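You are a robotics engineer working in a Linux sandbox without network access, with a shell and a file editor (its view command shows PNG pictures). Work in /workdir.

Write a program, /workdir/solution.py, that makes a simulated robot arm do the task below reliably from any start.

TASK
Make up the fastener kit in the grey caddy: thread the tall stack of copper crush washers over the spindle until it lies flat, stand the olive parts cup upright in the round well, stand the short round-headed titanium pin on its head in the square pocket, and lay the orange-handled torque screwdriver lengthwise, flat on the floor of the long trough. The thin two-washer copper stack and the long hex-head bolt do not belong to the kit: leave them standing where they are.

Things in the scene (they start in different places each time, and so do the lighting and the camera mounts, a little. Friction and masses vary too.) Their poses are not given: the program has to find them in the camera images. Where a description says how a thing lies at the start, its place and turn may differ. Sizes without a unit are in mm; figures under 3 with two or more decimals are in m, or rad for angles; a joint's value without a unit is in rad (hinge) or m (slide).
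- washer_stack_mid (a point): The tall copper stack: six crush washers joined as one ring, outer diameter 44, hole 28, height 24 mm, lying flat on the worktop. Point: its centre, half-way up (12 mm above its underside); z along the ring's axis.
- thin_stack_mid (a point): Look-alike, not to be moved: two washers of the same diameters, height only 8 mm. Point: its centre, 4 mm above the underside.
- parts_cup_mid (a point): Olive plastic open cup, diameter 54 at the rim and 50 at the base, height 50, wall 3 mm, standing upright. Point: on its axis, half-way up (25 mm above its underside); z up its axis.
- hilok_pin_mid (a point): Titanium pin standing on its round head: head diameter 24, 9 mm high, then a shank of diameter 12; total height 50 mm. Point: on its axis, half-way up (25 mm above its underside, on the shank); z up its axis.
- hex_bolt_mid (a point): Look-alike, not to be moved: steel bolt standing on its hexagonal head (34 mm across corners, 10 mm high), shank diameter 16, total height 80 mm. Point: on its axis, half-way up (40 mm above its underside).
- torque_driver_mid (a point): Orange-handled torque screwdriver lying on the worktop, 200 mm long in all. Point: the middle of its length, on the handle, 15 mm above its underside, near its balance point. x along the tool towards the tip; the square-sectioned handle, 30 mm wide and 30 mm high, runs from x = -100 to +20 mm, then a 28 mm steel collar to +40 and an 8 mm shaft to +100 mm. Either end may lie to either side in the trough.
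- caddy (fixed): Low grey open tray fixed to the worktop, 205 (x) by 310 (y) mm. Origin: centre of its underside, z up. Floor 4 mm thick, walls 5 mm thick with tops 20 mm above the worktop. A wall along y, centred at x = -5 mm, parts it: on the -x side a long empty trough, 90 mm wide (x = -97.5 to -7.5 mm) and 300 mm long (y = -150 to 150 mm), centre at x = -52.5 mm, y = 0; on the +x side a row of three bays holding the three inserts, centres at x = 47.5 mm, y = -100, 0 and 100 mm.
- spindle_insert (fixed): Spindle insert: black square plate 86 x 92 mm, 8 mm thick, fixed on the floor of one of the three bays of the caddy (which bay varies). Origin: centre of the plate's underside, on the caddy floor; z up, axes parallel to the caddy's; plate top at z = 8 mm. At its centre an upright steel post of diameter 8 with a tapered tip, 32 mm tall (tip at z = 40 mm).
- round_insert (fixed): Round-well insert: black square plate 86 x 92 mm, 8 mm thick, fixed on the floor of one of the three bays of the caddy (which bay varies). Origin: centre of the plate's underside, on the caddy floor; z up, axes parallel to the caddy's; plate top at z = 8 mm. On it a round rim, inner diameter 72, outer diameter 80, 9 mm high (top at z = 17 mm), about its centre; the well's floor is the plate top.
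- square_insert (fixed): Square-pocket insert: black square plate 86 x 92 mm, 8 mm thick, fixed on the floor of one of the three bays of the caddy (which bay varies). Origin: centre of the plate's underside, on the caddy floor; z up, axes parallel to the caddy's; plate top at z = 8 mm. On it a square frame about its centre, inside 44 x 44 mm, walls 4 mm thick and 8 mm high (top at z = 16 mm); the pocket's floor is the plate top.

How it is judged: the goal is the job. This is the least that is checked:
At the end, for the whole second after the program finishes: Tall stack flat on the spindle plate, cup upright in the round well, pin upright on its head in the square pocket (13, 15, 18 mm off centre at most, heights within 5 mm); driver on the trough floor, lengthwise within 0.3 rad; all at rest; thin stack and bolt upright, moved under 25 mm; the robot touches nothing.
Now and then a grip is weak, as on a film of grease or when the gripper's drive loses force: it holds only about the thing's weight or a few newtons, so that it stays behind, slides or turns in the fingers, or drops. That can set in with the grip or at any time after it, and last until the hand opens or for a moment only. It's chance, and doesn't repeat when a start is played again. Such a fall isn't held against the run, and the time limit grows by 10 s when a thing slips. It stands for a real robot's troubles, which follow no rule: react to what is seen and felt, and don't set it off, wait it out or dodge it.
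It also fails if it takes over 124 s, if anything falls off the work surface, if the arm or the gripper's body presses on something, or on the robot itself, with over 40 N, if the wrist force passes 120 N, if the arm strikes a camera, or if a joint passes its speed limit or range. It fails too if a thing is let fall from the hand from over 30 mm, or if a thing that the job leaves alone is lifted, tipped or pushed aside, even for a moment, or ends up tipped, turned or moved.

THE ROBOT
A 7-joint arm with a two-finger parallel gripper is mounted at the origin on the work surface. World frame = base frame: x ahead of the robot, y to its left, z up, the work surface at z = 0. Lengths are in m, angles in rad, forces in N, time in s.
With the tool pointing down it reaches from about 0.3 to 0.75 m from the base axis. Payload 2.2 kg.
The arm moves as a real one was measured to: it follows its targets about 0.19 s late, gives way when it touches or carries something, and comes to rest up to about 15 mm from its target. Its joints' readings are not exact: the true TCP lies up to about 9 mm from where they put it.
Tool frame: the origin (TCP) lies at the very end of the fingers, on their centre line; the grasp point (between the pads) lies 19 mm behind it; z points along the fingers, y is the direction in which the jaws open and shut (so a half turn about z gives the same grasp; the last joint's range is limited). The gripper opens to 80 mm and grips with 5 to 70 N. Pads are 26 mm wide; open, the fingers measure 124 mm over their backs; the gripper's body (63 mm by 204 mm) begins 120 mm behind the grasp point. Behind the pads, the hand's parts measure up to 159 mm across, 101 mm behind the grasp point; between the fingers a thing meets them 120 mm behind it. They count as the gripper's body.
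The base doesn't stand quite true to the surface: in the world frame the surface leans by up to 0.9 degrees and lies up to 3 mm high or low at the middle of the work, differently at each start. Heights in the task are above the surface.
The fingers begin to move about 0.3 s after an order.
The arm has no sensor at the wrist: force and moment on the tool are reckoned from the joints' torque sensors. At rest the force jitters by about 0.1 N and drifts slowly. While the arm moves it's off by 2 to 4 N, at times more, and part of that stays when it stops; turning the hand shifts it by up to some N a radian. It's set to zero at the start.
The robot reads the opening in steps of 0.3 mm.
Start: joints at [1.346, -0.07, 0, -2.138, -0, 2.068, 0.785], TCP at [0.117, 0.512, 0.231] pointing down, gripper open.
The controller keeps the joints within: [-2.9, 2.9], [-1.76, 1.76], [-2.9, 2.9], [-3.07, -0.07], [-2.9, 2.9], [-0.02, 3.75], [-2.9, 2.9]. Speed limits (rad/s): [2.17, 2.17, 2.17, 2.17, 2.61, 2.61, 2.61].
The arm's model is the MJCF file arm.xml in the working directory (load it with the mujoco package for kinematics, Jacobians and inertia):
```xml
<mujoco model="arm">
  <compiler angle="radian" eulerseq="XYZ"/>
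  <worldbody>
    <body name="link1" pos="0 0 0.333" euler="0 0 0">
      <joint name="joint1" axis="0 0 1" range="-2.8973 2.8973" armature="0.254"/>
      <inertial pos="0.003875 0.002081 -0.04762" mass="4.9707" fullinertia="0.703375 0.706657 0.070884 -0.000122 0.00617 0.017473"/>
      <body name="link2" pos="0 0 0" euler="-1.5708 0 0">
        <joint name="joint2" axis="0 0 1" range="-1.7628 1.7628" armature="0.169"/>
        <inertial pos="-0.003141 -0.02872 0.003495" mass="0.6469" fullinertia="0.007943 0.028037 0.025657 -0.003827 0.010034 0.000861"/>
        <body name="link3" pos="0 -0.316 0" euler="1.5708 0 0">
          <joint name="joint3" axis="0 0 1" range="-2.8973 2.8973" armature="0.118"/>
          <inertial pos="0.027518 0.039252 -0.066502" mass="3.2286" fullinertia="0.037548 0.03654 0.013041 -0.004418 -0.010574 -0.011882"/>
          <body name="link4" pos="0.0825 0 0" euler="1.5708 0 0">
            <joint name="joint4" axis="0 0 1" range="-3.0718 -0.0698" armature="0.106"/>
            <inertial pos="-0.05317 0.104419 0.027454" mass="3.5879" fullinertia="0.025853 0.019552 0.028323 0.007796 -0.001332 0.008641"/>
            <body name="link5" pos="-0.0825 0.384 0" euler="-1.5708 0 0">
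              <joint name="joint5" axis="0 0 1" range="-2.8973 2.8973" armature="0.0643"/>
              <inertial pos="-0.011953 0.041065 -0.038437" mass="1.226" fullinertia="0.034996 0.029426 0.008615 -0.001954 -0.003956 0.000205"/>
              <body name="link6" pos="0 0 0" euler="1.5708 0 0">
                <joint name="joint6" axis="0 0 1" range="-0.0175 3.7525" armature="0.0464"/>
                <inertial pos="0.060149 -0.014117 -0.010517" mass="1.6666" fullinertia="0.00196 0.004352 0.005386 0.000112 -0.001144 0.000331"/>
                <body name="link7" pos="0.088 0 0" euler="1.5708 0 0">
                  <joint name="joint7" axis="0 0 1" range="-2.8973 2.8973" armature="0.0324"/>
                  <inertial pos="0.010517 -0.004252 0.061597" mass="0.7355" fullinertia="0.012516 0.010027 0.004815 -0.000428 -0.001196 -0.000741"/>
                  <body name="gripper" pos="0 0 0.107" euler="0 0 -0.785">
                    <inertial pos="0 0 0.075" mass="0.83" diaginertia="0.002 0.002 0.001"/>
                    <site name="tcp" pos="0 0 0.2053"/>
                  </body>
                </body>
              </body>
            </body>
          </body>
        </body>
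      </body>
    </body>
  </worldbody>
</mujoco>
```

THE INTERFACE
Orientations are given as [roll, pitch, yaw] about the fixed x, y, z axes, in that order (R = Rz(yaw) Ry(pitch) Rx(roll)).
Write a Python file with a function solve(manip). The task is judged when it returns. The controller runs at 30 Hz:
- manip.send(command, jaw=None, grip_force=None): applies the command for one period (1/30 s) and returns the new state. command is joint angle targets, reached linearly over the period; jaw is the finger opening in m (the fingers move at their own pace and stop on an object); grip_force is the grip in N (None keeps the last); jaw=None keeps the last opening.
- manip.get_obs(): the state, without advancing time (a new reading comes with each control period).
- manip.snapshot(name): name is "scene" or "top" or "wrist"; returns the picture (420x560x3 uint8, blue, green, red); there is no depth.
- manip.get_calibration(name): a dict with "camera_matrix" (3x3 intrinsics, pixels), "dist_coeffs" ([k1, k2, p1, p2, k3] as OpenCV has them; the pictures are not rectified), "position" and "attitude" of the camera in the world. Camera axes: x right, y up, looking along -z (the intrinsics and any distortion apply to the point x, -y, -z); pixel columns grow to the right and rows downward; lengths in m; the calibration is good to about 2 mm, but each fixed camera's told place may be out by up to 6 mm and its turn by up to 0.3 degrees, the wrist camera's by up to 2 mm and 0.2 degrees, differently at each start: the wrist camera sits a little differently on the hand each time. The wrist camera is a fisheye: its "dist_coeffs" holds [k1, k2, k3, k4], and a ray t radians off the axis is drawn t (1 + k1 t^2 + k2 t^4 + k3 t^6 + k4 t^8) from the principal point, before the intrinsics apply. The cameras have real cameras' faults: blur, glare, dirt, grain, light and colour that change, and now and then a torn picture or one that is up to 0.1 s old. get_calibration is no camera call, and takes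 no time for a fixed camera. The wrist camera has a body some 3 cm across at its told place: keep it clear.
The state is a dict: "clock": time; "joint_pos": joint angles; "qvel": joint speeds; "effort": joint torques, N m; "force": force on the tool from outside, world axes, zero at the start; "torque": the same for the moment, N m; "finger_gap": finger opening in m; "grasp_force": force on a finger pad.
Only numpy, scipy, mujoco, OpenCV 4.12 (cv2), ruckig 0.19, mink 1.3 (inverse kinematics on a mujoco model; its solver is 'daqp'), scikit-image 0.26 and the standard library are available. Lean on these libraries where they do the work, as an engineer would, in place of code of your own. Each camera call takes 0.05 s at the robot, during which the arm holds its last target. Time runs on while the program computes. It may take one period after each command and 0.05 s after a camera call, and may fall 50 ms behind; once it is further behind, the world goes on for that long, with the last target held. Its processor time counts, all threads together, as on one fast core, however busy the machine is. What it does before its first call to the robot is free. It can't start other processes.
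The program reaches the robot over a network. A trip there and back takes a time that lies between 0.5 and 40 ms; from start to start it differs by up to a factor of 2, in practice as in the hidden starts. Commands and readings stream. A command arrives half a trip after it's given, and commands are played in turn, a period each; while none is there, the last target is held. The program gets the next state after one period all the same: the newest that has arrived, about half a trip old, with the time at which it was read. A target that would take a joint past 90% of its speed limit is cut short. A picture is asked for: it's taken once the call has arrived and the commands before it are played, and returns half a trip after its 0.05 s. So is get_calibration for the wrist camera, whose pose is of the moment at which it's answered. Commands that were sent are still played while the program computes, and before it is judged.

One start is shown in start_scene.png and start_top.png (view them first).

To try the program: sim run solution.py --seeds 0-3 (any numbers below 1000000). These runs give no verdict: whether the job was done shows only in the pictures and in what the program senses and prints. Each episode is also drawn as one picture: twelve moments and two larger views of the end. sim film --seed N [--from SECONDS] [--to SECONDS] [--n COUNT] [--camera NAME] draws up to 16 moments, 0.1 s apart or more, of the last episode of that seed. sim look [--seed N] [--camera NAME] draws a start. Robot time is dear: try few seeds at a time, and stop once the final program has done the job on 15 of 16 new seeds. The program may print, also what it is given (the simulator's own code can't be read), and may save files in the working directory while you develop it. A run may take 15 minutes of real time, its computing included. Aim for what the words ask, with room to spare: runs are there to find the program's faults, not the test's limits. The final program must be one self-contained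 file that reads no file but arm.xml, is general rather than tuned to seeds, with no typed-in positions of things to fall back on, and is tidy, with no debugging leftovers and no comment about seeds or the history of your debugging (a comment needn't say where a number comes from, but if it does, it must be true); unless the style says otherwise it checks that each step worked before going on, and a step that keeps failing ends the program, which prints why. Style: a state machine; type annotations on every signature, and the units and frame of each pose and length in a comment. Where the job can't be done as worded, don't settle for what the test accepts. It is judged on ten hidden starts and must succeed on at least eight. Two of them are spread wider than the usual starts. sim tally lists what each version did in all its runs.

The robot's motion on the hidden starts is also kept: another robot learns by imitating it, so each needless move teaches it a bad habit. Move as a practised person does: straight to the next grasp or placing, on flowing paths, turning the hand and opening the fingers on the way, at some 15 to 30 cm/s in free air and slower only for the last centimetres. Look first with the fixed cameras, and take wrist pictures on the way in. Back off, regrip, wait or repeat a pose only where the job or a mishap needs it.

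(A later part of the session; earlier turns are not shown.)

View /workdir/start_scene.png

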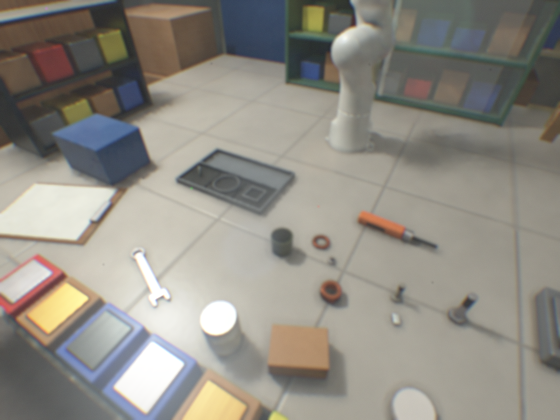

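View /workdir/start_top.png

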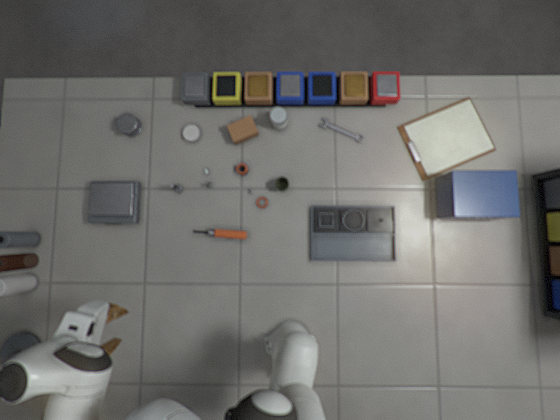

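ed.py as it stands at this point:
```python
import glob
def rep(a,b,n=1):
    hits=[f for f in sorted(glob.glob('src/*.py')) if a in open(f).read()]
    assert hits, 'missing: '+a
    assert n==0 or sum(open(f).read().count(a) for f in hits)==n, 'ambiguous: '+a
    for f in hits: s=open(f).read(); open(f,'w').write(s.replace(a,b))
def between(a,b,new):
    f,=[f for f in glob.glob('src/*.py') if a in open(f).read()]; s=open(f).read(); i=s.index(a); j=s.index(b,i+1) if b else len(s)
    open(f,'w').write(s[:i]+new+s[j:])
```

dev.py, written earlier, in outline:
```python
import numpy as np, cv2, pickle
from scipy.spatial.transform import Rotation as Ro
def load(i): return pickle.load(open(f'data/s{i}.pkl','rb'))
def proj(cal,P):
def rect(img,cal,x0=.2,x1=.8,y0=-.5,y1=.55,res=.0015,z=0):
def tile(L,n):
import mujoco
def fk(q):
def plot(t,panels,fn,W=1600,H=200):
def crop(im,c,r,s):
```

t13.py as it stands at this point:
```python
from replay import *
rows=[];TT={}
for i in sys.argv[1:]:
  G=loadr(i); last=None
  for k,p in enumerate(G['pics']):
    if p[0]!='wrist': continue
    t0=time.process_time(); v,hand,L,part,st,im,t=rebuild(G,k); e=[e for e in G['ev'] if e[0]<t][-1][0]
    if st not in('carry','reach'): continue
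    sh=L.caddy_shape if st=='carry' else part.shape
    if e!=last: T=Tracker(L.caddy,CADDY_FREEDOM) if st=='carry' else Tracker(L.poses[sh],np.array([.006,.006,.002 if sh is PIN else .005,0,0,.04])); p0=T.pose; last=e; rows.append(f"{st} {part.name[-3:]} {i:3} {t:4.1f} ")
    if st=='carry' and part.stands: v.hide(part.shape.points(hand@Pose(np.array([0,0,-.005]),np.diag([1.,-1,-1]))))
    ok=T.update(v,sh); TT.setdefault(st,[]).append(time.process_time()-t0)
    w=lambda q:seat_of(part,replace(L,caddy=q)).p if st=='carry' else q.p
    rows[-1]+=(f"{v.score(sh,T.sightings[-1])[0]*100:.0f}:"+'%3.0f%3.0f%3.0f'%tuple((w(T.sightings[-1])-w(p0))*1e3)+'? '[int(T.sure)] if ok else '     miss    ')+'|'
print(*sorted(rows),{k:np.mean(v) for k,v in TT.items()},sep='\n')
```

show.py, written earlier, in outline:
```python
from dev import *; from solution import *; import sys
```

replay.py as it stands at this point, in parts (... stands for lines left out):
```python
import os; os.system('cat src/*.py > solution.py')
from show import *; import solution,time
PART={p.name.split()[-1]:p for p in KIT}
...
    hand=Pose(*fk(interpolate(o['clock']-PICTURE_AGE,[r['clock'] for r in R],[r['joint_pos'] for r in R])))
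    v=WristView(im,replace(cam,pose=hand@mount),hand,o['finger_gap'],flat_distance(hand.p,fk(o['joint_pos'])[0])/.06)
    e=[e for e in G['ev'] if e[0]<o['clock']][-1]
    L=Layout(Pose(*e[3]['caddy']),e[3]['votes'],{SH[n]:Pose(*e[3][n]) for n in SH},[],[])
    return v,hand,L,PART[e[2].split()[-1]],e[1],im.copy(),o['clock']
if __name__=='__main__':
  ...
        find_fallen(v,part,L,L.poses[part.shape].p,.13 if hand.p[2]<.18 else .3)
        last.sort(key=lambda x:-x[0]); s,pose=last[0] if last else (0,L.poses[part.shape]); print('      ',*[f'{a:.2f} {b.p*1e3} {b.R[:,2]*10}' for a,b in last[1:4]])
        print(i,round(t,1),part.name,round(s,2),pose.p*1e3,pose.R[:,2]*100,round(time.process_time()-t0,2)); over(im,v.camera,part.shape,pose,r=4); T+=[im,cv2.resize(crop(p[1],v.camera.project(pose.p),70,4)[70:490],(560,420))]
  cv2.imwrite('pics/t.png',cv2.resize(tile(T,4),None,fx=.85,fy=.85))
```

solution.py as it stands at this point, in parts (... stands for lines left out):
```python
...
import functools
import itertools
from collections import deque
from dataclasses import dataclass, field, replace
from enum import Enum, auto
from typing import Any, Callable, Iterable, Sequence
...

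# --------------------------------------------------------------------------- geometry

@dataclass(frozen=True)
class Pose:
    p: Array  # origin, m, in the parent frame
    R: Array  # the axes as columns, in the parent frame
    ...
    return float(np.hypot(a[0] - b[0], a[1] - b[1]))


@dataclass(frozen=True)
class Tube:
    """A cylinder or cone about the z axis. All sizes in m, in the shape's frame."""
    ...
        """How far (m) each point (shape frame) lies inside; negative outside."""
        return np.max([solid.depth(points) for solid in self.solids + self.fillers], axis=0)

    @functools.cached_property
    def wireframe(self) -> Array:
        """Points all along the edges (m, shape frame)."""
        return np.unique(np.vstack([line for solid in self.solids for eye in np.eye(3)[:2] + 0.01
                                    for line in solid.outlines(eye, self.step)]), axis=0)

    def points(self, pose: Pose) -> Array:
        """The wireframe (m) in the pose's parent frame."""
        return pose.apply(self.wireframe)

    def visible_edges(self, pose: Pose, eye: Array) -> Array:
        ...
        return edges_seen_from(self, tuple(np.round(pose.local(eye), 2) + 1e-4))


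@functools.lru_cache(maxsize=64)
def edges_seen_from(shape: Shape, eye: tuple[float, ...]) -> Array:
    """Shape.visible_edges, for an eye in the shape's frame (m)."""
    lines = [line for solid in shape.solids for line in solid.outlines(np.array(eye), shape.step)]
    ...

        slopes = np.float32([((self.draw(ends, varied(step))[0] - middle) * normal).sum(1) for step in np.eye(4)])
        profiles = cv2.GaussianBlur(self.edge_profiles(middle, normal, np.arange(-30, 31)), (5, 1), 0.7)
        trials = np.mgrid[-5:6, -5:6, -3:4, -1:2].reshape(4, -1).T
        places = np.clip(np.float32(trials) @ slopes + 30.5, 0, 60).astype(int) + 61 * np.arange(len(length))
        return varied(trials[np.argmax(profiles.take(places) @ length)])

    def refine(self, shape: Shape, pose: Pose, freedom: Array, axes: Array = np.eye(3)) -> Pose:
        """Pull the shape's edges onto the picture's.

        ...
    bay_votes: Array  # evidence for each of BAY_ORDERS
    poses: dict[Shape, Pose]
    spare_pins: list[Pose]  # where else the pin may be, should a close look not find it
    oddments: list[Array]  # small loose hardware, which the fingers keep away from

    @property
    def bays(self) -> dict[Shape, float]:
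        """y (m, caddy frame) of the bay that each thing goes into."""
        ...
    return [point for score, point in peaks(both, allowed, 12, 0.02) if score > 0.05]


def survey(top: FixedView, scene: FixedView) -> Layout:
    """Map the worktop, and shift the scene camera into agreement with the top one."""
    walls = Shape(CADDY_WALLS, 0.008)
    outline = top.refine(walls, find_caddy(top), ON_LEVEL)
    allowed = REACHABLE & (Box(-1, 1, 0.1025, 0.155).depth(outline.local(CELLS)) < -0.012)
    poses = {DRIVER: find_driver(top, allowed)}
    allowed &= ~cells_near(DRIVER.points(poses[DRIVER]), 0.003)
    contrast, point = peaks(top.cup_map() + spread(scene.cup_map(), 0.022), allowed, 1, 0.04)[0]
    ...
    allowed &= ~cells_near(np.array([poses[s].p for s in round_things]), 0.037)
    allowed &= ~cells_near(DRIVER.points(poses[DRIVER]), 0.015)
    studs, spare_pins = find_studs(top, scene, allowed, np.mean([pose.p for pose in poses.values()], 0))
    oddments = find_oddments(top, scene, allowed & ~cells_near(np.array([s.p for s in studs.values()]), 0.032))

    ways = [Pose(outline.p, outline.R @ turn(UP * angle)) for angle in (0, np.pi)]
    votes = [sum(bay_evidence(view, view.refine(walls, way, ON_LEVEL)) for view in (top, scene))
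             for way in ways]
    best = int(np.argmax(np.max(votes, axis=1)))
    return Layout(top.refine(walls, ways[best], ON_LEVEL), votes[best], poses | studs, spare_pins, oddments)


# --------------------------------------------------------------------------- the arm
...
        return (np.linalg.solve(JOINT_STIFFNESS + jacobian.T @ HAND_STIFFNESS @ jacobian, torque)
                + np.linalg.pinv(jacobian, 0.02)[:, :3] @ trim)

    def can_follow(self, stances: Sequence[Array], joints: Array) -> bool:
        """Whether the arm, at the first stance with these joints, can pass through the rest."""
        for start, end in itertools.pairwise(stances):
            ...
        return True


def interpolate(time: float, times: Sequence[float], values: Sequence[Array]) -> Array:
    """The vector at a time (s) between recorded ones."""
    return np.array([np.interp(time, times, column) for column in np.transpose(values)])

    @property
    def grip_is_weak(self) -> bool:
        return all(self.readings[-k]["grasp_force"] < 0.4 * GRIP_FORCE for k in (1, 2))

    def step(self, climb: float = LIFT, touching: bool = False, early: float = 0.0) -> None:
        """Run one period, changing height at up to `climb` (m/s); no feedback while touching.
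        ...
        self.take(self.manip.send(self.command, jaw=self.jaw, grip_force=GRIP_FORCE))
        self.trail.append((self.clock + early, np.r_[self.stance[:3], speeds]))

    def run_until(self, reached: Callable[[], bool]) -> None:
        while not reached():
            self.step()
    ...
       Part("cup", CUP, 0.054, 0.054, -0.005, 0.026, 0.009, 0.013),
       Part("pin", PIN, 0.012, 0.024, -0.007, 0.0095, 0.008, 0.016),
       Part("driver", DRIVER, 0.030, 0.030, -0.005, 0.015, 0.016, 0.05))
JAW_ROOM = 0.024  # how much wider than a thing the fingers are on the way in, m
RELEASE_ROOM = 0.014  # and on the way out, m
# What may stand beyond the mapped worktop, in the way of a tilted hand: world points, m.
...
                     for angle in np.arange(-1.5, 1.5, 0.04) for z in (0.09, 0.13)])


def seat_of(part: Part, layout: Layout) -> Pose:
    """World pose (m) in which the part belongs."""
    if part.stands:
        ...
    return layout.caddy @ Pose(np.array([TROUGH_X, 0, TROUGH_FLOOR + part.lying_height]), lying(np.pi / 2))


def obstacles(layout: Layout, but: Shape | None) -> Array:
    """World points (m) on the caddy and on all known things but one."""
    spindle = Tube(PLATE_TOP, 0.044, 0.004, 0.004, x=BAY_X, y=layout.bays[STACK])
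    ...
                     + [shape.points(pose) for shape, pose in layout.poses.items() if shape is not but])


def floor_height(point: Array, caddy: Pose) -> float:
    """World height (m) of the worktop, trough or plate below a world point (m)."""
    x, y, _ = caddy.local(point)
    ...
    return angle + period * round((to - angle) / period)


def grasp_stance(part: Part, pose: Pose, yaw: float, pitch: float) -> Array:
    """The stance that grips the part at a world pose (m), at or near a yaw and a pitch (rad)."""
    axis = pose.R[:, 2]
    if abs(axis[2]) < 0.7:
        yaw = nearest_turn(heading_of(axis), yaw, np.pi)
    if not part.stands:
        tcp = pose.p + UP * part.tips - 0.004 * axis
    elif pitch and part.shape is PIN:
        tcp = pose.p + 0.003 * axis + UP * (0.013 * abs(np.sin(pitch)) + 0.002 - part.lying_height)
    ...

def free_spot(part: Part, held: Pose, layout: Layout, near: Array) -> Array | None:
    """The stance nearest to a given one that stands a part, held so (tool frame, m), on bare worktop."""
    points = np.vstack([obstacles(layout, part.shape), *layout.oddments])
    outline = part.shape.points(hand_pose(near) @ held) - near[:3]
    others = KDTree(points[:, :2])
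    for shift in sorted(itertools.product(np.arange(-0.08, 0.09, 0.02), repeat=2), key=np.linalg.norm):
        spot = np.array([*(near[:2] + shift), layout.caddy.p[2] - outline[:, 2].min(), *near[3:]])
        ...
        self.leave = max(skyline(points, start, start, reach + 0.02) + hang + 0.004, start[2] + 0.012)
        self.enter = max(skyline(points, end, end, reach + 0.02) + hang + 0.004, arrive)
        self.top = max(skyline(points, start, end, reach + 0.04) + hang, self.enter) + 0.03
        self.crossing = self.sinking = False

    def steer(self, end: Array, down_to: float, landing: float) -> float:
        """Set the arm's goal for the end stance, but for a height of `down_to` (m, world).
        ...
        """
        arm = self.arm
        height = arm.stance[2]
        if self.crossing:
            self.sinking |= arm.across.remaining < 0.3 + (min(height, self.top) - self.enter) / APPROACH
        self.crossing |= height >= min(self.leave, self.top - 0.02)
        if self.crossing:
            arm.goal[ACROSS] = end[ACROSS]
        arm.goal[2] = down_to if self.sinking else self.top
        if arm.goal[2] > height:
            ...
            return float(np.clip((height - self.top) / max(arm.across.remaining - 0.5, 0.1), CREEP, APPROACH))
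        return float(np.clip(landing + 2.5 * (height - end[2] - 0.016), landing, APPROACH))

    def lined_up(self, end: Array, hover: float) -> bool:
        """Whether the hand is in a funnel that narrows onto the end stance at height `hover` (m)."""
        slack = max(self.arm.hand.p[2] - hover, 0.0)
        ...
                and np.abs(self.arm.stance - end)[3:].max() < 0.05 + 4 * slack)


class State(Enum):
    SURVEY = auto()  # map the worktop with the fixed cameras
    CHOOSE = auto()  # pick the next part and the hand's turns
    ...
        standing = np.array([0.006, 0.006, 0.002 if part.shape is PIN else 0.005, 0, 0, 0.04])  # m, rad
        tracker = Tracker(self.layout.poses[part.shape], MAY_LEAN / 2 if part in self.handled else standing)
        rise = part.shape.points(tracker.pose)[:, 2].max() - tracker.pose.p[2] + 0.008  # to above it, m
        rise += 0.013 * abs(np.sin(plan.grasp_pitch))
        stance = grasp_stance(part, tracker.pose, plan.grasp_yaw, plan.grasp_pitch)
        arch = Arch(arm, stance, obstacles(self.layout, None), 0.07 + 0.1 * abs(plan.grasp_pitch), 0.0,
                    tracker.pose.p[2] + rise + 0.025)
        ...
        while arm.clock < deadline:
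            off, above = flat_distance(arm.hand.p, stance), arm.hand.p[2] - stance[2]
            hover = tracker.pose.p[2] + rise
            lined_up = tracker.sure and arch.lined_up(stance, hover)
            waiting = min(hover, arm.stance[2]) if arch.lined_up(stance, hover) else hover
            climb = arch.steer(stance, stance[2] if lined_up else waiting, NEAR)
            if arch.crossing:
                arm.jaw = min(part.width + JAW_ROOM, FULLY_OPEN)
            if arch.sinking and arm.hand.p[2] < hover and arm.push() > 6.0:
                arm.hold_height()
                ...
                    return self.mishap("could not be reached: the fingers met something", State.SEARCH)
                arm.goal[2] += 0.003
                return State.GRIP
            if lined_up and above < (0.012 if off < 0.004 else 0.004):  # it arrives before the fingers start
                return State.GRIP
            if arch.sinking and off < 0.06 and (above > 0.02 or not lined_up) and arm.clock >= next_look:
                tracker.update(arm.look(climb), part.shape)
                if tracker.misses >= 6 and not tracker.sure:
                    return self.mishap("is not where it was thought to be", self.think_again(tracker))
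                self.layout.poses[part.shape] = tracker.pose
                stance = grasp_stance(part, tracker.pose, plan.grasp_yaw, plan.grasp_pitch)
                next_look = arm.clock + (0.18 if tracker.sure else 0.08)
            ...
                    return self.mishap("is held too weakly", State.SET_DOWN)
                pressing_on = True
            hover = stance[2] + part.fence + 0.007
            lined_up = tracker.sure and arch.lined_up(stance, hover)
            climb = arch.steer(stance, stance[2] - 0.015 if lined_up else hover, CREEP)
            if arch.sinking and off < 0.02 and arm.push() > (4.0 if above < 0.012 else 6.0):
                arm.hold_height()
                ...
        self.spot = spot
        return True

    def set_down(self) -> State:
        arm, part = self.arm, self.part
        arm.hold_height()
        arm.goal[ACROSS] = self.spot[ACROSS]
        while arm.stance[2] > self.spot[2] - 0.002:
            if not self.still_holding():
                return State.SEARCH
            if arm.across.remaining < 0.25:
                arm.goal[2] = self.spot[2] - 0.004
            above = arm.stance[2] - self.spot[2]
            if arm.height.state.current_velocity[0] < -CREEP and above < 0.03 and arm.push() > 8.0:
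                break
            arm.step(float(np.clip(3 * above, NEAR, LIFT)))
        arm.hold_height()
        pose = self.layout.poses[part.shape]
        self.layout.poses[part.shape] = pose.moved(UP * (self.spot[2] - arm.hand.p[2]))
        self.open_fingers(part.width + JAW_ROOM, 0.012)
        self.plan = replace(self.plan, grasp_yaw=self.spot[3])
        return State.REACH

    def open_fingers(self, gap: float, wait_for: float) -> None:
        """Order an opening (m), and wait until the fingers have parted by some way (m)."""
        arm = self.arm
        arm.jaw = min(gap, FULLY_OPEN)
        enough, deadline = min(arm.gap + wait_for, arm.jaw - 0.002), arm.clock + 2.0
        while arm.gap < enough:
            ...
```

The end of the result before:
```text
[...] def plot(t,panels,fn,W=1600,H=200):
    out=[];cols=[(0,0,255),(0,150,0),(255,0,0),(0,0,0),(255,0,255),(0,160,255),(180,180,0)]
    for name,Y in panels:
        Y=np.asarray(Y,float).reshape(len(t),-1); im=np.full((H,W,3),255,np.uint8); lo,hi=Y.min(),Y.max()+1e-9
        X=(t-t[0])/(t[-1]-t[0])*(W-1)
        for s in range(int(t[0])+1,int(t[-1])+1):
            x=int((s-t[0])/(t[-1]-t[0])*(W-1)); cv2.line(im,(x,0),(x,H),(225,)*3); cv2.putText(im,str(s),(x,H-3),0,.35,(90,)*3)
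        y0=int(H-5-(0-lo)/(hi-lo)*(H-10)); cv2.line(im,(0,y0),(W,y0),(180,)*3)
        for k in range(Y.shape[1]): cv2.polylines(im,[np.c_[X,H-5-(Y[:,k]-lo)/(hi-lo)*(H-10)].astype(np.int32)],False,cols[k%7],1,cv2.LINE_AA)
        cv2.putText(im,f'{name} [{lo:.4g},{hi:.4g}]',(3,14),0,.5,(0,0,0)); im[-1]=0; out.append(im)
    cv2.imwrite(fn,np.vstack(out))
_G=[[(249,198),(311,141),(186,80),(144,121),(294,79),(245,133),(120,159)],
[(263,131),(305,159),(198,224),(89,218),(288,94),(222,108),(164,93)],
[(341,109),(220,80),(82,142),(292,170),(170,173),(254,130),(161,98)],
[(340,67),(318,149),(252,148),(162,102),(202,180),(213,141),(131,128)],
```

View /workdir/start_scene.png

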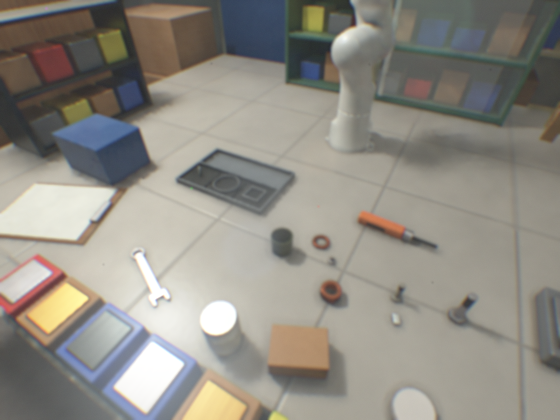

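```bash
cd /workdir && export OPENBLAS_NUM_THREADS=1; python - <<'E'
from ed import *
rep('''def survey(top: FixedView, scene: FixedView) -> Layout:''','''def find_clutter(top: FixedView, unknown: Array) -> Array:
    """World points (m) on whatever else stands in the unknown cells, taken to be tall.

    These are the outlines of broad patches, but for those that keep close to a known thing
    and so may be its shadow.
    """
    plan = cv2.medianBlur(np.uint8(90 * np.maximum(top.plan(top.tones, 0.0) - 3.0, 0)), 11)
    contrast = cv2.morphologyEx(plan, cv2.MORPH_GRADIENT, np.ones((5, 5), np.uint8)).max(2)
    room = cv2.distanceTransform(np.uint8(unknown), cv2.DIST_L2, 3) * WORKTOP.cell  # m
    labels = cv2.connectedComponents(np.uint8((contrast > 8) & (room > 0.015)))[1]
    outlines = np.isin(labels, np.setdiff1d(labels[room > 0.06], 0))
    cells = np.unique(np.argwhere(outlines) // 4, axis=0) * 4 + 1.5
    return np.vstack([WORKTOP.world(cells, z) for z in (0.03, 0.09)])


def survey(top: FixedView, scene: FixedView) -> Layout:''')
rep('''    allowed = REACHABLE & (Box(-1, 1, 0.1025, 0.155).depth(outline.local(CELLS)) < -0.012)
''','''    beside_caddy = Box(-1, 1, 0.1025, 0.155).depth(outline.local(CELLS)) < -0.012
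    allowed = REACHABLE & beside_caddy
''')
rep('''    oddments = find_oddments(top, scene, allowed & ~cells_near(np.array([s.p for s in studs.values()]), 0.032))
''','''    allowed &= ~cells_near(np.array([stud.p for stud in studs.values()]), 0.032)
''')
rep('''    return Layout(top.refine(walls, ways[best], ON_LEVEL), votes[best], poses | studs, spare_pins, oddments)''',
'''    return Layout(top.refine(walls, ways[best], ON_LEVEL), votes[best], poses | studs, spare_pins,
                  find_oddments(top, scene, allowed), find_clutter(top, allowed | beside_caddy & ~REACHABLE))''')
rep('''which the fingers keep away from
''','''which the fingers keep away from
    clutter: Array  # points on the larger things around the work
''')
E
sed -i 's/for n in SH},\[\],\[\])/for n in SH},[],[],np.zeros((0,3)))/' replay.py
cat > t15.py <<'E'
import os; os.system('cat src/*.py > solution.py')
from dev import *; from solution import *; import time,sys,solution
T=[];Ls=[]
for i in range(18):
    d=load(i); top,sc=[FixedView(d[c],Camera.from_calibration(d[c+'_cal'])) for c in ('top','scene')]
    t=time.process_time(); L=survey(top,sc); Ls.append((L.caddy,L.bay_votes,[L.poses[s] for s in (STACK,THIN_STACK,CUP,PIN,BOLT,DRIVER)],L.oddments,L.clutter))
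    nm=lambda p:'TtCPBnr?'[np.argmin(np.r_[np.linalg.norm((GT[i]-p)[:,:2],axis=1),.02])]
    print(i,round(time.process_time()-t,2),''.join(nm(L.poses[s].p) for s in (STACK,THIN_STACK,CUP,PIN,BOLT)),len(L.clutter),''.join(map(nm,L.oddments)))
    im=top.plan(cv2.resize(d['top'][0],None,fx=2,fy=2),0.)
    for p in L.clutter: cv2.circle(im,tuple(int(x) for x in ((p[:2]-WORKTOP.corner)/.002)[::-1]),1,(0,0,255),-1)
    for p in L.oddments: cv2.circle(im,tuple(int(x) for x in ((p[:2]-WORKTOP.corner)/.002)[::-1]),9,(255,0,0),1)
    T.append(im[::-1,::-1][:,:600])
pickle.dump(Ls,open('data/layouts.pkl','wb'))
cv2.imwrite('pics/t.png',cv2.resize(tile(T,3),None,fx=.95,fy=.95))
E
python t15.py
```

View /workdir/pics/t.png

```text
0 1.68 TtCPB 3204 ??rn???????
1 1.73 TtCPB 3104 nr?????
2 1.65 Tt?PB 3602 nr???????
3 1.73 TtCPB 3542 n?r????????
4 1.65 TtCPB 3052 n???r??
5 1.78 TtCPB 3282 n????????r??
6 1.34 TtCPB 2874 n??r??
7 1.78 TtCPB 3968 n???????r?
8 1.63 TtCPB 3270 n?r??
9 1.62 TtCPB 3108 n?????r???
10 1.66 TtCPB 3094 n?r??????
11 1.77 TtCPB 2558 n??r??
12 1.36 TtCPB 3182 r???n??????
13 1.36 TtCPB 2870 r????n???
14 1.55 TtCPB 3718 ?r???????
15 1.44 TtCPB 3196 n?r?????????
16 1.25 TtCPB 3322 n?r?r?
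17 1.32 TtCPB 3604 n??????????r
```

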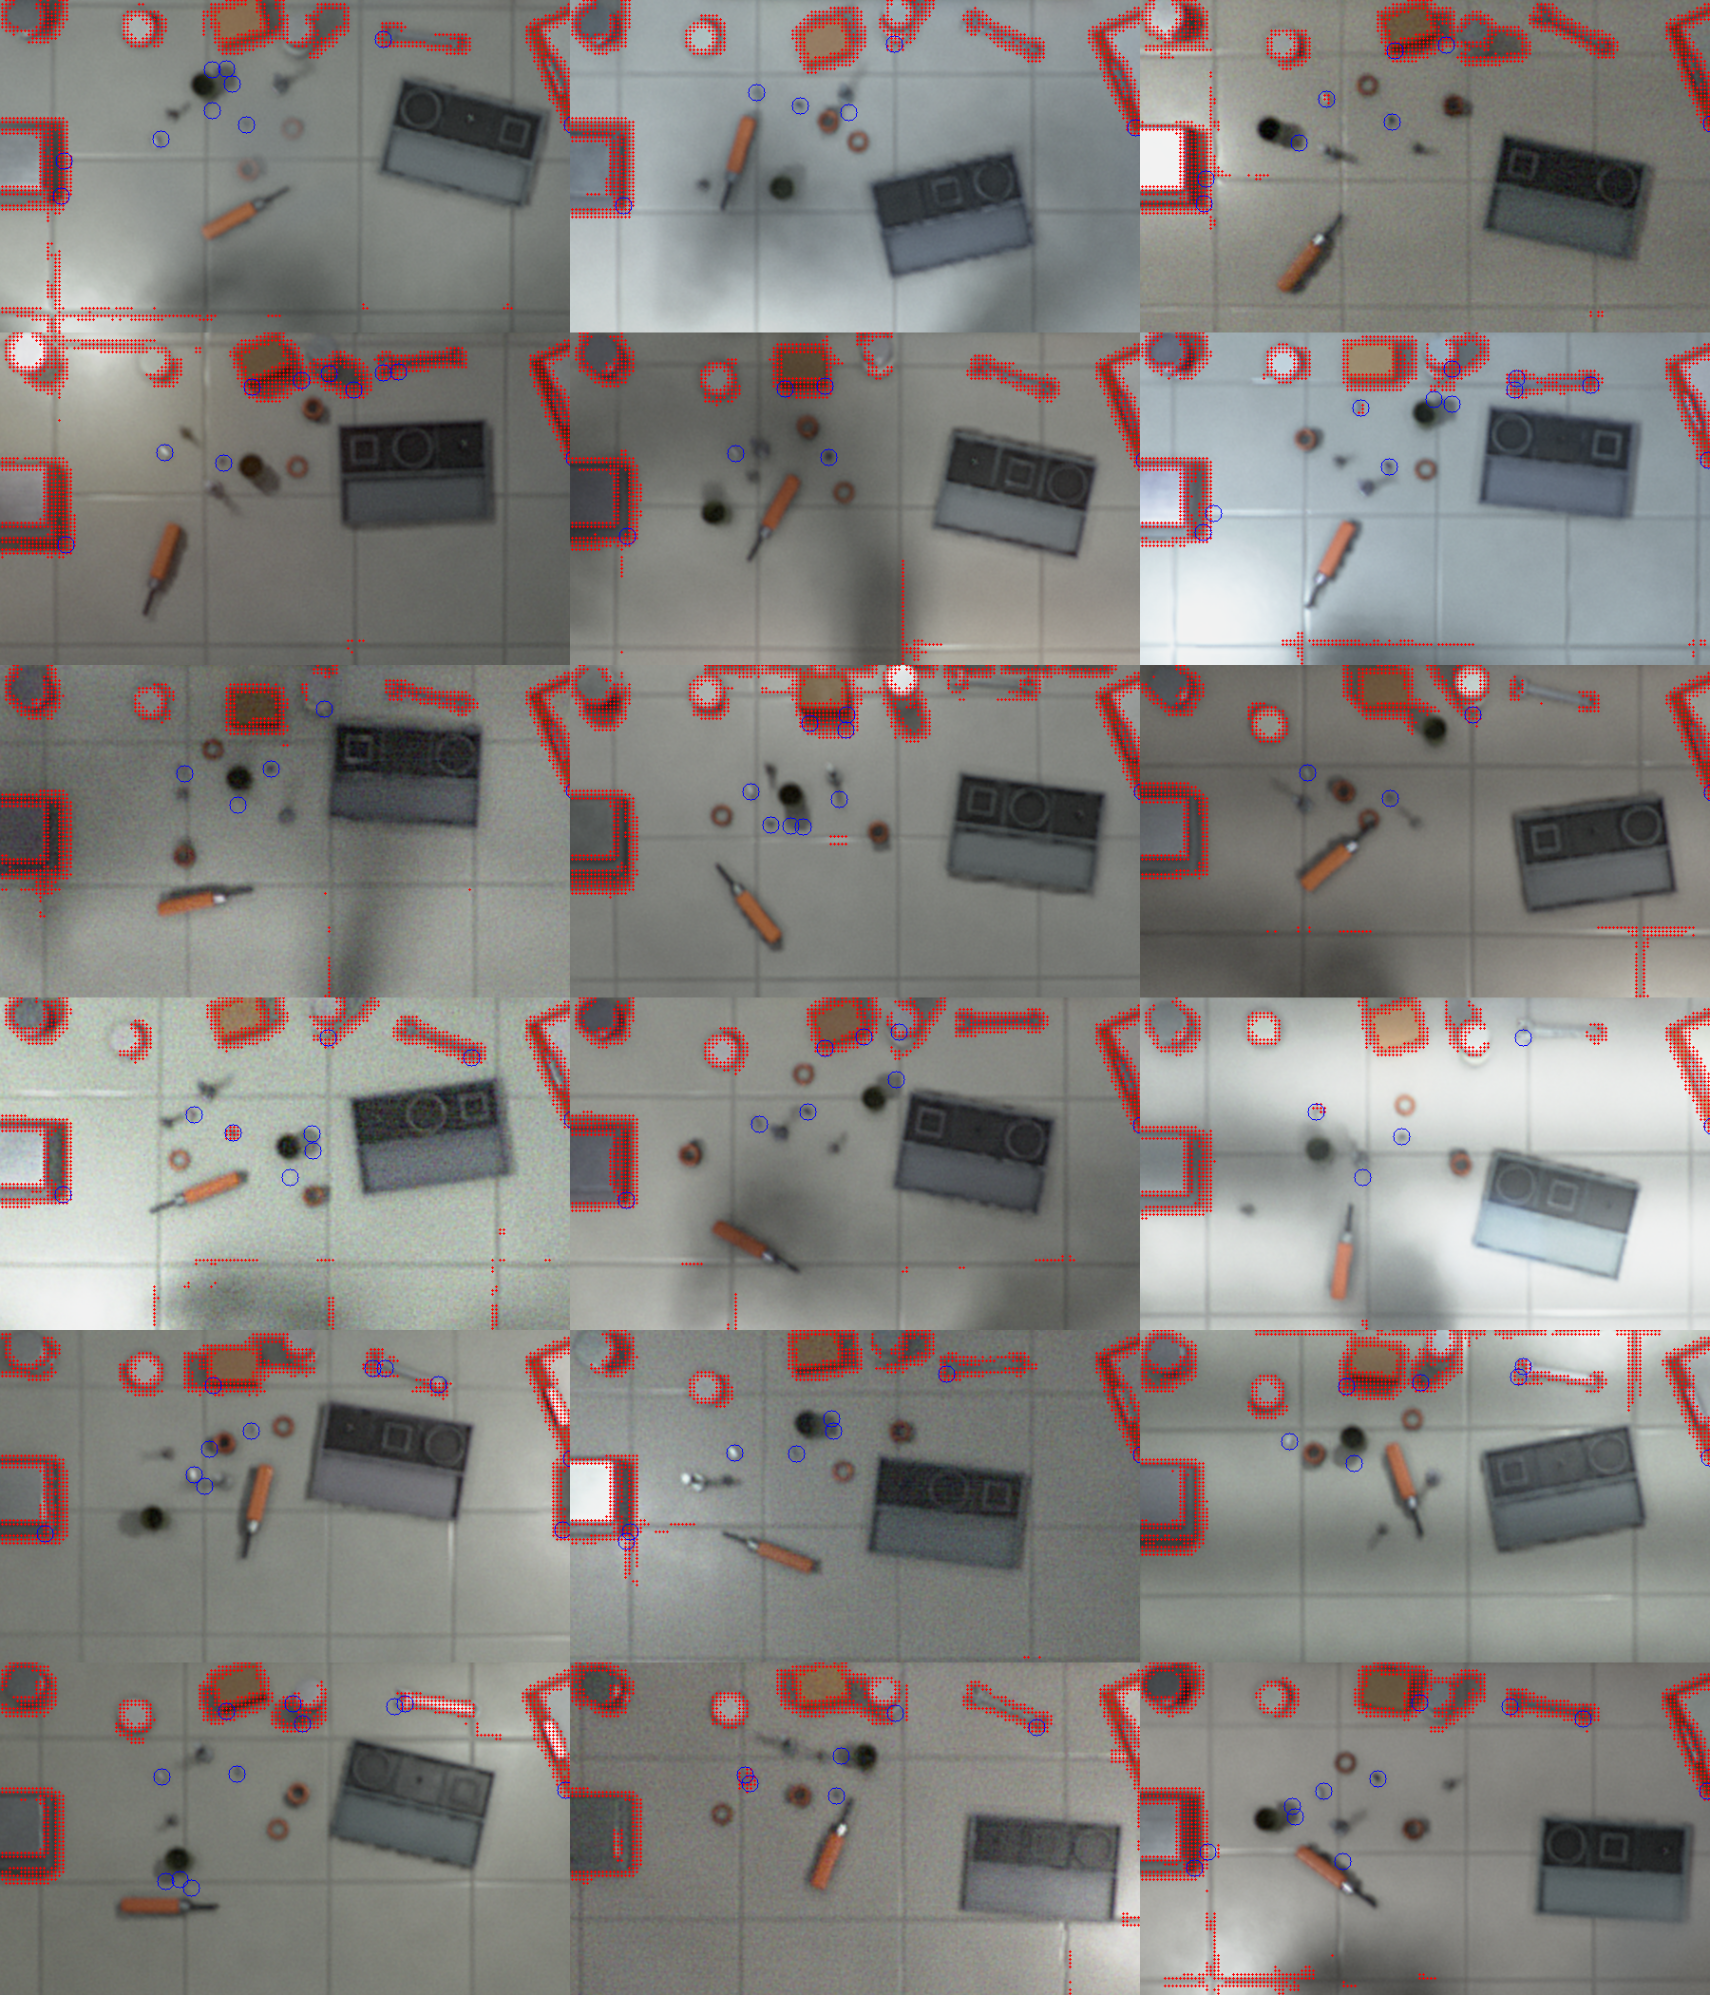

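```bash
cd /workdir && python - <<'E'
from ed import *
between('def find_clutter(','def survey(top','''def find_clutter(top: FixedView, unknown: Array) -> Array:
    """World points (m) on whatever else may stand in the unknown cells, taken to be tall.

    These are the outlines of broad patches, but for those that keep close to a known thing
    and so may be its shadow. Grey things hardly show, so the fringe of the reach counts too.
    """
    plan = cv2.medianBlur(np.uint8(90 * np.maximum(top.plan(top.tones, 0.0) - 3.0, 0)), 11)
    contrast = cv2.morphologyEx(plan, cv2.MORPH_GRADIENT, np.ones((5, 5), np.uint8)).max(2)
    room = cv2.distanceTransform(np.uint8(unknown), cv2.DIST_L2, 3) * WORKTOP.cell  # m
    labels = cv2.connectedComponents(np.uint8((contrast > 10) & (room > 0.015)))[1]
    outlines = np.isin(labels, np.setdiff1d(labels[room > 0.06], 0)) & (np.bincount(labels.flat)[labels] > 200)
    fringe = (CELL_RADII > 0.745) & (CELL_RADII < 0.86) & (room > 0.025)
    cells = np.argwhere(cv2.resize(np.float32(outlines | fringe), None, None, 0.2, 0.2, cv2.INTER_AREA) > 0.3)
    return np.vstack([WORKTOP.world(5 * cells + 2, z) for z in (0.03, 0.09)])


''')
rep('''        trials = np.mgrid[-5:6, -5:6, -3:4, -1:2].reshape(4, -1).T
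        places = np.clip(np.float32(trials) @ slopes + 30.5, 0, 60).astype(int) + 61 * np.arange(len(length))
        return varied(trials[np.argmax(profiles.take(places) @ length)])
''','''        trials = np.mgrid[-5:6, -5:6, -3:4, -1:2].reshape(4, -1)
        offsets = np.einsum("kn,kt->nt", slopes, np.float32(trials))  # px
        places = np.clip(offsets + 30.5, 0, 60).astype(np.int32) + 61 * np.arange(len(length))[:, None]
        return varied(trials[:, np.float32(profiles * length[:, None]).take(places).sum(0).argmax()])
''')
between('JAW_ROOM = 0.024','def seat_of','''JAW_ROOM = 0.024  # how much wider than a thing the fingers are on the way in, given space, m
RELEASE_ROOM = 0.014  # and on the way out, m
HANDLE_GRIPS = np.arange(-0.044, 0.015, 0.008)  # places to grip the driver, m along it from its middle


''')
rep('''def grasp_stance(part: Part, pose: Pose, yaw: float, pitch: float) -> Array:
    """The stance that grips the part at a world pose (m), at or near a yaw and a pitch (rad)."""
''','''def grasp_stance(part: Part, pose: Pose, grasp: Grasp) -> Array:
    """The stance that grips the part at a world pose (m)."""
    yaw, pitch = grasp.yaw, grasp.pitch
''')
rep('def grasp_stance(','''@dataclass(frozen=True)
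class Grasp:
    yaw: float  # rad, as in a stance
    pitch: float
    along: float  # the driver from its middle, m
    room: float = JAW_ROOM  # m


def grasp_stance(''')
rep('part.tips - 0.004 * axis','part.tips + grasp.along * axis')
rep('''    points = np.vstack([obstacles(layout, part.shape), *layout.oddments])
''','''    points = np.vstack([obstacles(layout, part.shape), *layout.oddments])
    points = points_near(points, near, 0.25)
''')
between('def obstacles(','def floor_height','''def known_points(layout: Layout, but: Shape | None) -> Array:
    """World points (m) on the caddy and on all known things but one."""
    spindle = Tube(PLATE_TOP, 0.044, 0.004, 0.004, x=BAY_X, y=layout.bays[STACK])
    return np.vstack([Shape(layout.caddy_shape.solids + (spindle,), 0.008).points(layout.caddy)]
                     + [shape.points(pose) for shape, pose in layout.poses.items() if shape is not but])


def obstacles(layout: Layout, but: Shape | None) -> Array:
    """The known points and those on the clutter (m, world)."""
    return np.vstack([known_points(layout, but), layout.clutter])


def points_near(points: Array, centre: Array, distance: float) -> Array:
    """Those of the world points (m) that lie within a distance (m) of the centre in x and y."""
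    return points[np.abs(points[:, :2] - centre[:2]).max(1) < distance]


''')
between('''@dataclass(frozen=True)
class Plan:''',None,'''class Neighbours:
    """What stands around a place, and how much it is in the hand's way there."""

    def __init__(self, layout: Layout, but: Shape, centre: Array, distance: float) -> None:
        """Takes in all but one thing within a distance (m) of a world point (m)."""
        oddments = np.reshape(layout.oddments, (-1, 3)) + 0.012 * UP
        # World points (m), the clearance wanted from them (m), and the cost of having none.
        kinds = ((known_points(layout, but), 0.026, 7.0), (oddments, 0.025, 4.0), (layout.clutter, 0.03, 3.0))
        self.kinds = [(points_near(points, centre, distance), wanted, weight) for points, wanted, weight in kinds]

    def crowding(self, stance: Array, gap: float) -> float:
        """The cost of having the hand at a stance with a finger opening (m)."""
        return sum(weight * max(0.0, 1 - hand_clearance(stance, gap, points) / wanted) ** 2
                   for points, wanted, weight in self.kinds if len(points))


@dataclass(frozen=True)
class Plan:
    part: Part
    cost: float
    grasp: Grasp
    place_yaw: float  # rad, as in a stance


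def possible_yaws(pose: Pose) -> Array:
    """The hand's yaws (rad) that suit a thing at a world pose (m) and the last joint's range."""
    radial = heading_of(pose.p)
    if abs(pose.R[2, 2]) > 0.7:
        return radial + np.arange(-1.8, 3.4, 0.15)
    choices = heading_of(pose.R[:, 2]) + np.pi * np.arange(-2, 3)
    return choices[(choices > radial - 1.95) & (choices < radial + 3.5)]


def plan_part(part: Part, layout: Layout, arm: Arm) -> Plan:
    """Choose the grasp and the placing: clear of the neighbours first, then with the least turning."""
    pose, seat = layout.poses[part.shape], seat_of(part, layout)
    fallen = part.stands and abs(pose.R[2, 2]) < 0.7
    at_part, at_seat = (Neighbours(layout, part.shape, place.p, 0.3 if fallen else 0.11) for place in (pose, seat))
    options = []
    place_yaws, place_costs = possible_yaws(seat), {}
    for yaw, lean, along in itertools.product(possible_yaws(pose), (0.8, 0.55, 0.3) if fallen else (0.0,),
                                              (0.0,) if part.stands else HANDLE_GRIPS):
        pitch = lean * np.sign(np.cos(yaw - heading_of(pose.R[:, 2])))
        grasp = Grasp(yaw, pitch, along)
        stance = grasp_stance(part, pose, grasp)
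        held = hand_pose(stance).inverse() @ pose
        if pitch not in place_costs:
            costs = np.array([at_seat.crowding(place_stance(part, seat, held, y), part.widest + RELEASE_ROOM)
                              for y in place_yaws])
            # A tilted hand hides what is behind it, so have the caddy ahead.
            ahead = np.cos(place_yaws - heading_of(layout.caddy.p - seat.p)) * np.sign(pitch)
            place_costs[pitch] = costs - (0.5 * ahead if fallen else costs.min())
        costs = (at_part.crowding(stance, part.width + JAW_ROOM) + place_costs[pitch] - 2 * lean
                 + ((along + 0.004) / 0.04) ** 2 + 0.05 * (place_yaws - heading_of(seat.p) - 0.5) ** 2
                 + 0.3 * (yaw - arm.stance[3]) ** 2 + 0.3 * (place_yaws - yaw) ** 2)
        options += [(Plan(part, cost, grasp, y), stance, held) for cost, y in zip(costs, place_yaws)]

    out_of_reach = set()
    for plan, stance, held in sorted(options, key=lambda option: option[0].cost):
        if fallen and (plan.grasp in out_of_reach or not arm.can_follow([stance])):
            out_of_reach.add(plan.grasp)
        elif not fallen or arm.can_follow([stance, place_stance(part, seat, held, plan.place_yaw)]):
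            room = min((JAW_ROOM, 0.018, 0.013),
                       key=lambda room: at_part.crowding(stance, part.width + room) + (0.02 / room) ** 2)
            return replace(plan, grasp=replace(plan.grasp, room=room))
    raise JobError(f"the {part.name} lies where the hand cannot right it")


''')
between('    def can_follow(self, stances','def interpolate','\n')
rep('''    def run_until(self''','''    def can_follow(self, stances: Sequence[Array]) -> bool:
        """Whether the hand can pass through these stances from where it is."""
        joints = self.joints
        for start, end in itertools.pairwise([self.stance, *stances]):
            for stance in np.linspace(start, end, 13)[1:]:
                joints = self.kinematics.inverse(hand_pose(stance), joints)
            error = self.kinematics.forward(joints).inverse() @ hand_pose(end)
            if np.linalg.norm(error.p) > 0.002 or np.linalg.norm(turn_vector(error.R)) > 0.02:
                return False
            if joints[3] > -0.65:  # the elbow is all but straight
                return False
        return True

    def run_until(self''')
rep('''    @functools.cached_property
    def wireframe(self) -> Array:
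        """Points all along the edges (m, shape frame)."""
        return np.unique(np.vstack([line for solid in self.solids for eye in np.eye(3)[:2] + 0.01
                                    for line in solid.outlines(eye, self.step)]), axis=0)

''','')
rep('pose.apply(self.wireframe)','pose.apply(wireframe(self))')
rep('''@functools.lru_cache(maxsize=64)
''','''@functools.cache
def wireframe(shape: Shape) -> Array:
    """Points all along the shape's edges (m, shape frame)."""
    return np.unique(np.vstack([line for solid in shape.solids for eye in np.eye(3)[:2] + 0.01
                                for line in solid.outlines(eye, shape.step)]), axis=0)


@functools.lru_cache(maxsize=64)
''')
# job
rep('plan.grasp_yaw, plan.grasp_pitch','plan.grasp',0); rep('plan.grasp_pitch','plan.grasp.pitch',0)
rep('arm.jaw = min(part.width + JAW_ROOM, FULLY_OPEN)','arm.jaw = min(part.width + plan.grasp.room, FULLY_OPEN)')
rep('''        self.crossing = self.sinking = False
''','''        self.crossing = self.sinking = self.entered = False
''')
rep('''        if self.crossing:
            arm.goal[ACROSS] = end[ACROSS]
''','''        if self.crossing and np.linalg.norm((arm.goal - end) * (1, 1, 0, 0.05, 0.05)) > 0.0012:
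            arm.goal[ACROSS] = end[ACROSS]
''')
between('    def lined_up(self','class State','''    def lined_up(self, end: Array, hover: float, room: float = JAW_ROOM) -> bool:
        """Whether the hand is in a funnel that narrows onto the end stance at height `hover` (m, world).

        The funnel is tighter when the fingers have little room (m), and wider once it is passed.
        """
        slack = max(self.arm.hand.p[2] - hover, 0.012 * self.entered)
        along, across, _ = (self.arm.hand.p - end[:3]) @ turn(UP * end[3])
        inside = (np.hypot(along, across * JAW_ROOM / room) < 0.006 + 0.4 * slack
                  and np.abs(self.arm.stance - end)[3:].max() < 0.05 + 4 * slack)
        self.entered = inside and self.arm.hand.p[2] < hover - 0.002
        return inside


''')
rep('''            lined_up = tracker.sure and arch.lined_up(stance, hover)
            waiting = min(hover, arm.stance[2]) if arch.lined_up(stance, hover) else hover
''','''            in_funnel = arch.lined_up(stance, hover, plan.grasp.room)
            lined_up = tracker.sure and in_funnel
            waiting = min(hover, arm.stance[2]) if in_funnel else hover
''')
rep('''            if lined_up and above < (0.012 if off < 0.004 else 0.004):  # it arrives before the fingers start
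                return State.GRIP
''','''            if lined_up and max(above, arm.stance[2] - stance[2]) < (0.012 if off < 0.004 else 0.004):
                return State.GRIP  # the hand arrives before the fingers start
''')
between('    def set_down(self)','    def open_fingers','''    def set_down(self) -> State:
        arm, part = self.arm, self.part
        arm.hold_height()
        arm.goal[ACROSS] = self.spot[ACROSS]
        deadline = arm.clock + 3.0
        while (above := arm.hand.p[2] - self.spot[2]) > 0.003 and arm.clock < deadline:
            if not self.still_holding():
                return State.SEARCH
            if arm.grip_is_firm:
                self.look_past_part(NEAR)
                return State.CARRY
            if arm.across.remaining < 0.25:
                arm.goal[2] = self.spot[2]
            if arm.height.state.current_velocity[0] < -CREEP and above < 0.03 and arm.push() > 8.0:
                arm.hold_height()
                break
            arm.step(float(np.clip(3 * (arm.stance[2] - self.spot[2]), NEAR, LIFT)))
        pose = self.layout.poses[part.shape]
        self.layout.poses[part.shape] = pose.moved(UP * (self.spot[2] - arm.hand.p[2]))
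        self.open_fingers(part.width + self.plan.grasp.room, 0.012)
        self.plan = replace(self.plan, grasp=replace(self.plan.grasp, yaw=self.spot[3]))
        return State.REACH

''')
rep('''< 0.4 * GRIP_FORCE for k in (1, 2))
''','''< 0.55 * GRIP_FORCE for k in (1, 2))

    @property
    def grip_is_firm(self) -> bool:
        return all(self.readings[-k]["grasp_force"] > 0.85 * GRIP_FORCE for k in (1, 2))
''')
rep('dataclass, field, replace','dataclass, replace')
E
cat src/*.py > solution.py
python t13.py h10 h11 h12 h14 h15 h16 | tail -1; python t15.py | cut -c1-22 | tr '\n' ';'
cat > t16.py <<'E'
from show import *; import time
Ls=pickle.load(open('data/layouts.pkl','rb'))
class A: pass
for i,(c,v,P,od,cl) in enumerate(Ls):
    L=Layout(c,v,dict(zip((STACK,THIN_STACK,CUP,PIN,BOLT,DRIVER),P)),od,cl); a=A(); a.stance=np.array([.117,.512,.231,1.346,0]); todo=list(KIT); o=[]; tt=[]
    while todo:
        R=[]
        for p in todo:
            t=time.process_time(); pl=plan_part(p,L,a); tt.append(time.process_time()-t); R.append((pl.cost+2*flat_distance(L.poses[p.shape].p,a.stance)*(len(todo)==4)+.5*(p.shape is PIN),pl))
        pl=min(R,key=lambda r:r[0])[1]; p=pl.part; st=grasp_stance(p,L.poses[p.shape],pl.grasp); N=Neighbours(L,p.shape,st,.2)
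        cs=[min(99,round(1e3*hand_clearance(st,p.width+pl.grasp.room,k[0]))) if len(k[0]) else 99 for k in N.kinds]
        o.append(f"{p.name[-3:]} {pl.grasp.yaw:4.1f}>{pl.place_yaw:4.1f} r{pl.grasp.room*1e3:.0f} a{pl.grasp.along*1e3:3.0f} {cs[0]:2} {cs[1]:2} {cs[2]:2}")
        L.poses[p.shape]=seat_of(p,L); a.stance=np.r_[L.poses[p.shape].p,pl.place_yaw,0]; todo.remove(p)
    print(f'{i:2}',' | '.join(o),round(max(tt)*1e3))
E
echo; python t16.py
python - <<'E'
from show import *
for i in 'h9 h10 h12 h16'.split():
    G=loadr(i)
    for e in G['ev']:
        if e[1]=='carry': print(i,e[2][-3:],[round(s[2]['grasp_force']) for s in G['steps'] if -.11<s[2]['clock']-e[0]<.15],end='; ')
    print()
E
```

```text
{'reach': np.float64(0.027060317050504986), 'carry': np.float64(0.05818460260638297)}
0 1.68 TtCPB 4470 ??rn;1 1.6 TtCPB 4708 nr???;2 1.32 Tt?PB 4658 nr??;3 1.37 TtCPB 4616 n?r?;4 1.33 TtCPB 4576 n???;5 1.38 TtCPB 4550 n???;6 1.67 TtCPB 4224 n??r;7 1.68 TtCPB 4988 n???;8 1.81 TtCPB 4606 n?r?;9 1.83 TtCPB 4520 n???;10 1.42 TtCPB 4610 n?r;11 1.69 TtCPB 4530 n??;12 1.85 TtCPB 4620 r??;13 1.7 TtCPB 4592 r???;14 1.24 TtCPB 4686 ?r?;15 1.66 TtCPB 4664 n?r;16 1.68 TtCPB 4662 n?r;17 1.58 TtCPB 4712 n??;
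h9 cup [0, 0, 22, 30, 30, 30, 30, 30]; h9 cup [0, 0, 10, 30, 30, 30, 30, 30]; h9 pin [0, 0, 20, 30, 30, 30, 30, 30]; h9 pin [0, 0, 21, 30, 30, 30, 30, 30]; h9 ver [0, 0, 0, 30, 30, 30, 30, 30]; h9 ack [0, 0, 13, 30, 30, 30, 30, 30]; 
h10 cup [0, 0, 0, 31, 30, 30, 30, 30]; h10 pin [0, 0, 0, 31, 30, 30, 30, 30]; h10 ver [0, 0, 0, 30, 30, 30, 30, 30]; h10 ack [0, 0, 1, 31, 30, 30, 30, 30]; 
h12 cup [0, 0, 2, 30, 30, 30, 30, 30]; h12 pin [0, 0, 2, 30, 30, 30, 30, 30]; h12 ver [0, 0, 9, 30, 30, 30, 30, 30]; h12 ack [0, 0, 2, 30, 30, 30, 30, 30]; h12 ack [30, 30, 30, 30, 30, 30]; 
h16 cup [0, 0, 2, 30, 30, 30, 30, 30]; h16 cup [0, 0, 21, 30, 30, 30, 30, 30]; h16 pin [0, 0, 2, 28, 30, 30, 30, 30]; h16 pin [0, 0, 1, 25, 30, 30, 30, 30]; h16 pin [0, 0, 1, 27, 30, 30, 30, 30]; h16 ver [0, 0, 10, 30, 30, 30, 30, 30]; h16 ack [0, 0, 2, 25, 30, 30, 30, 30]; 
Traceback (most recent call last):
  File "/workdir/t16.py", line 5, in <module>
    L=Layout(c,v,dict(zip((STACK,THIN_STACK,CUP,PIN,BOLT,DRIVER),P)),od,cl); a=A(); a.stance=np.array([.117,.512,.231,1.346,0]); todo=list(KIT); o=[]; tt=[]
TypeError: Layout.__init__() missing 1 required positional argument: 'clutter'
```

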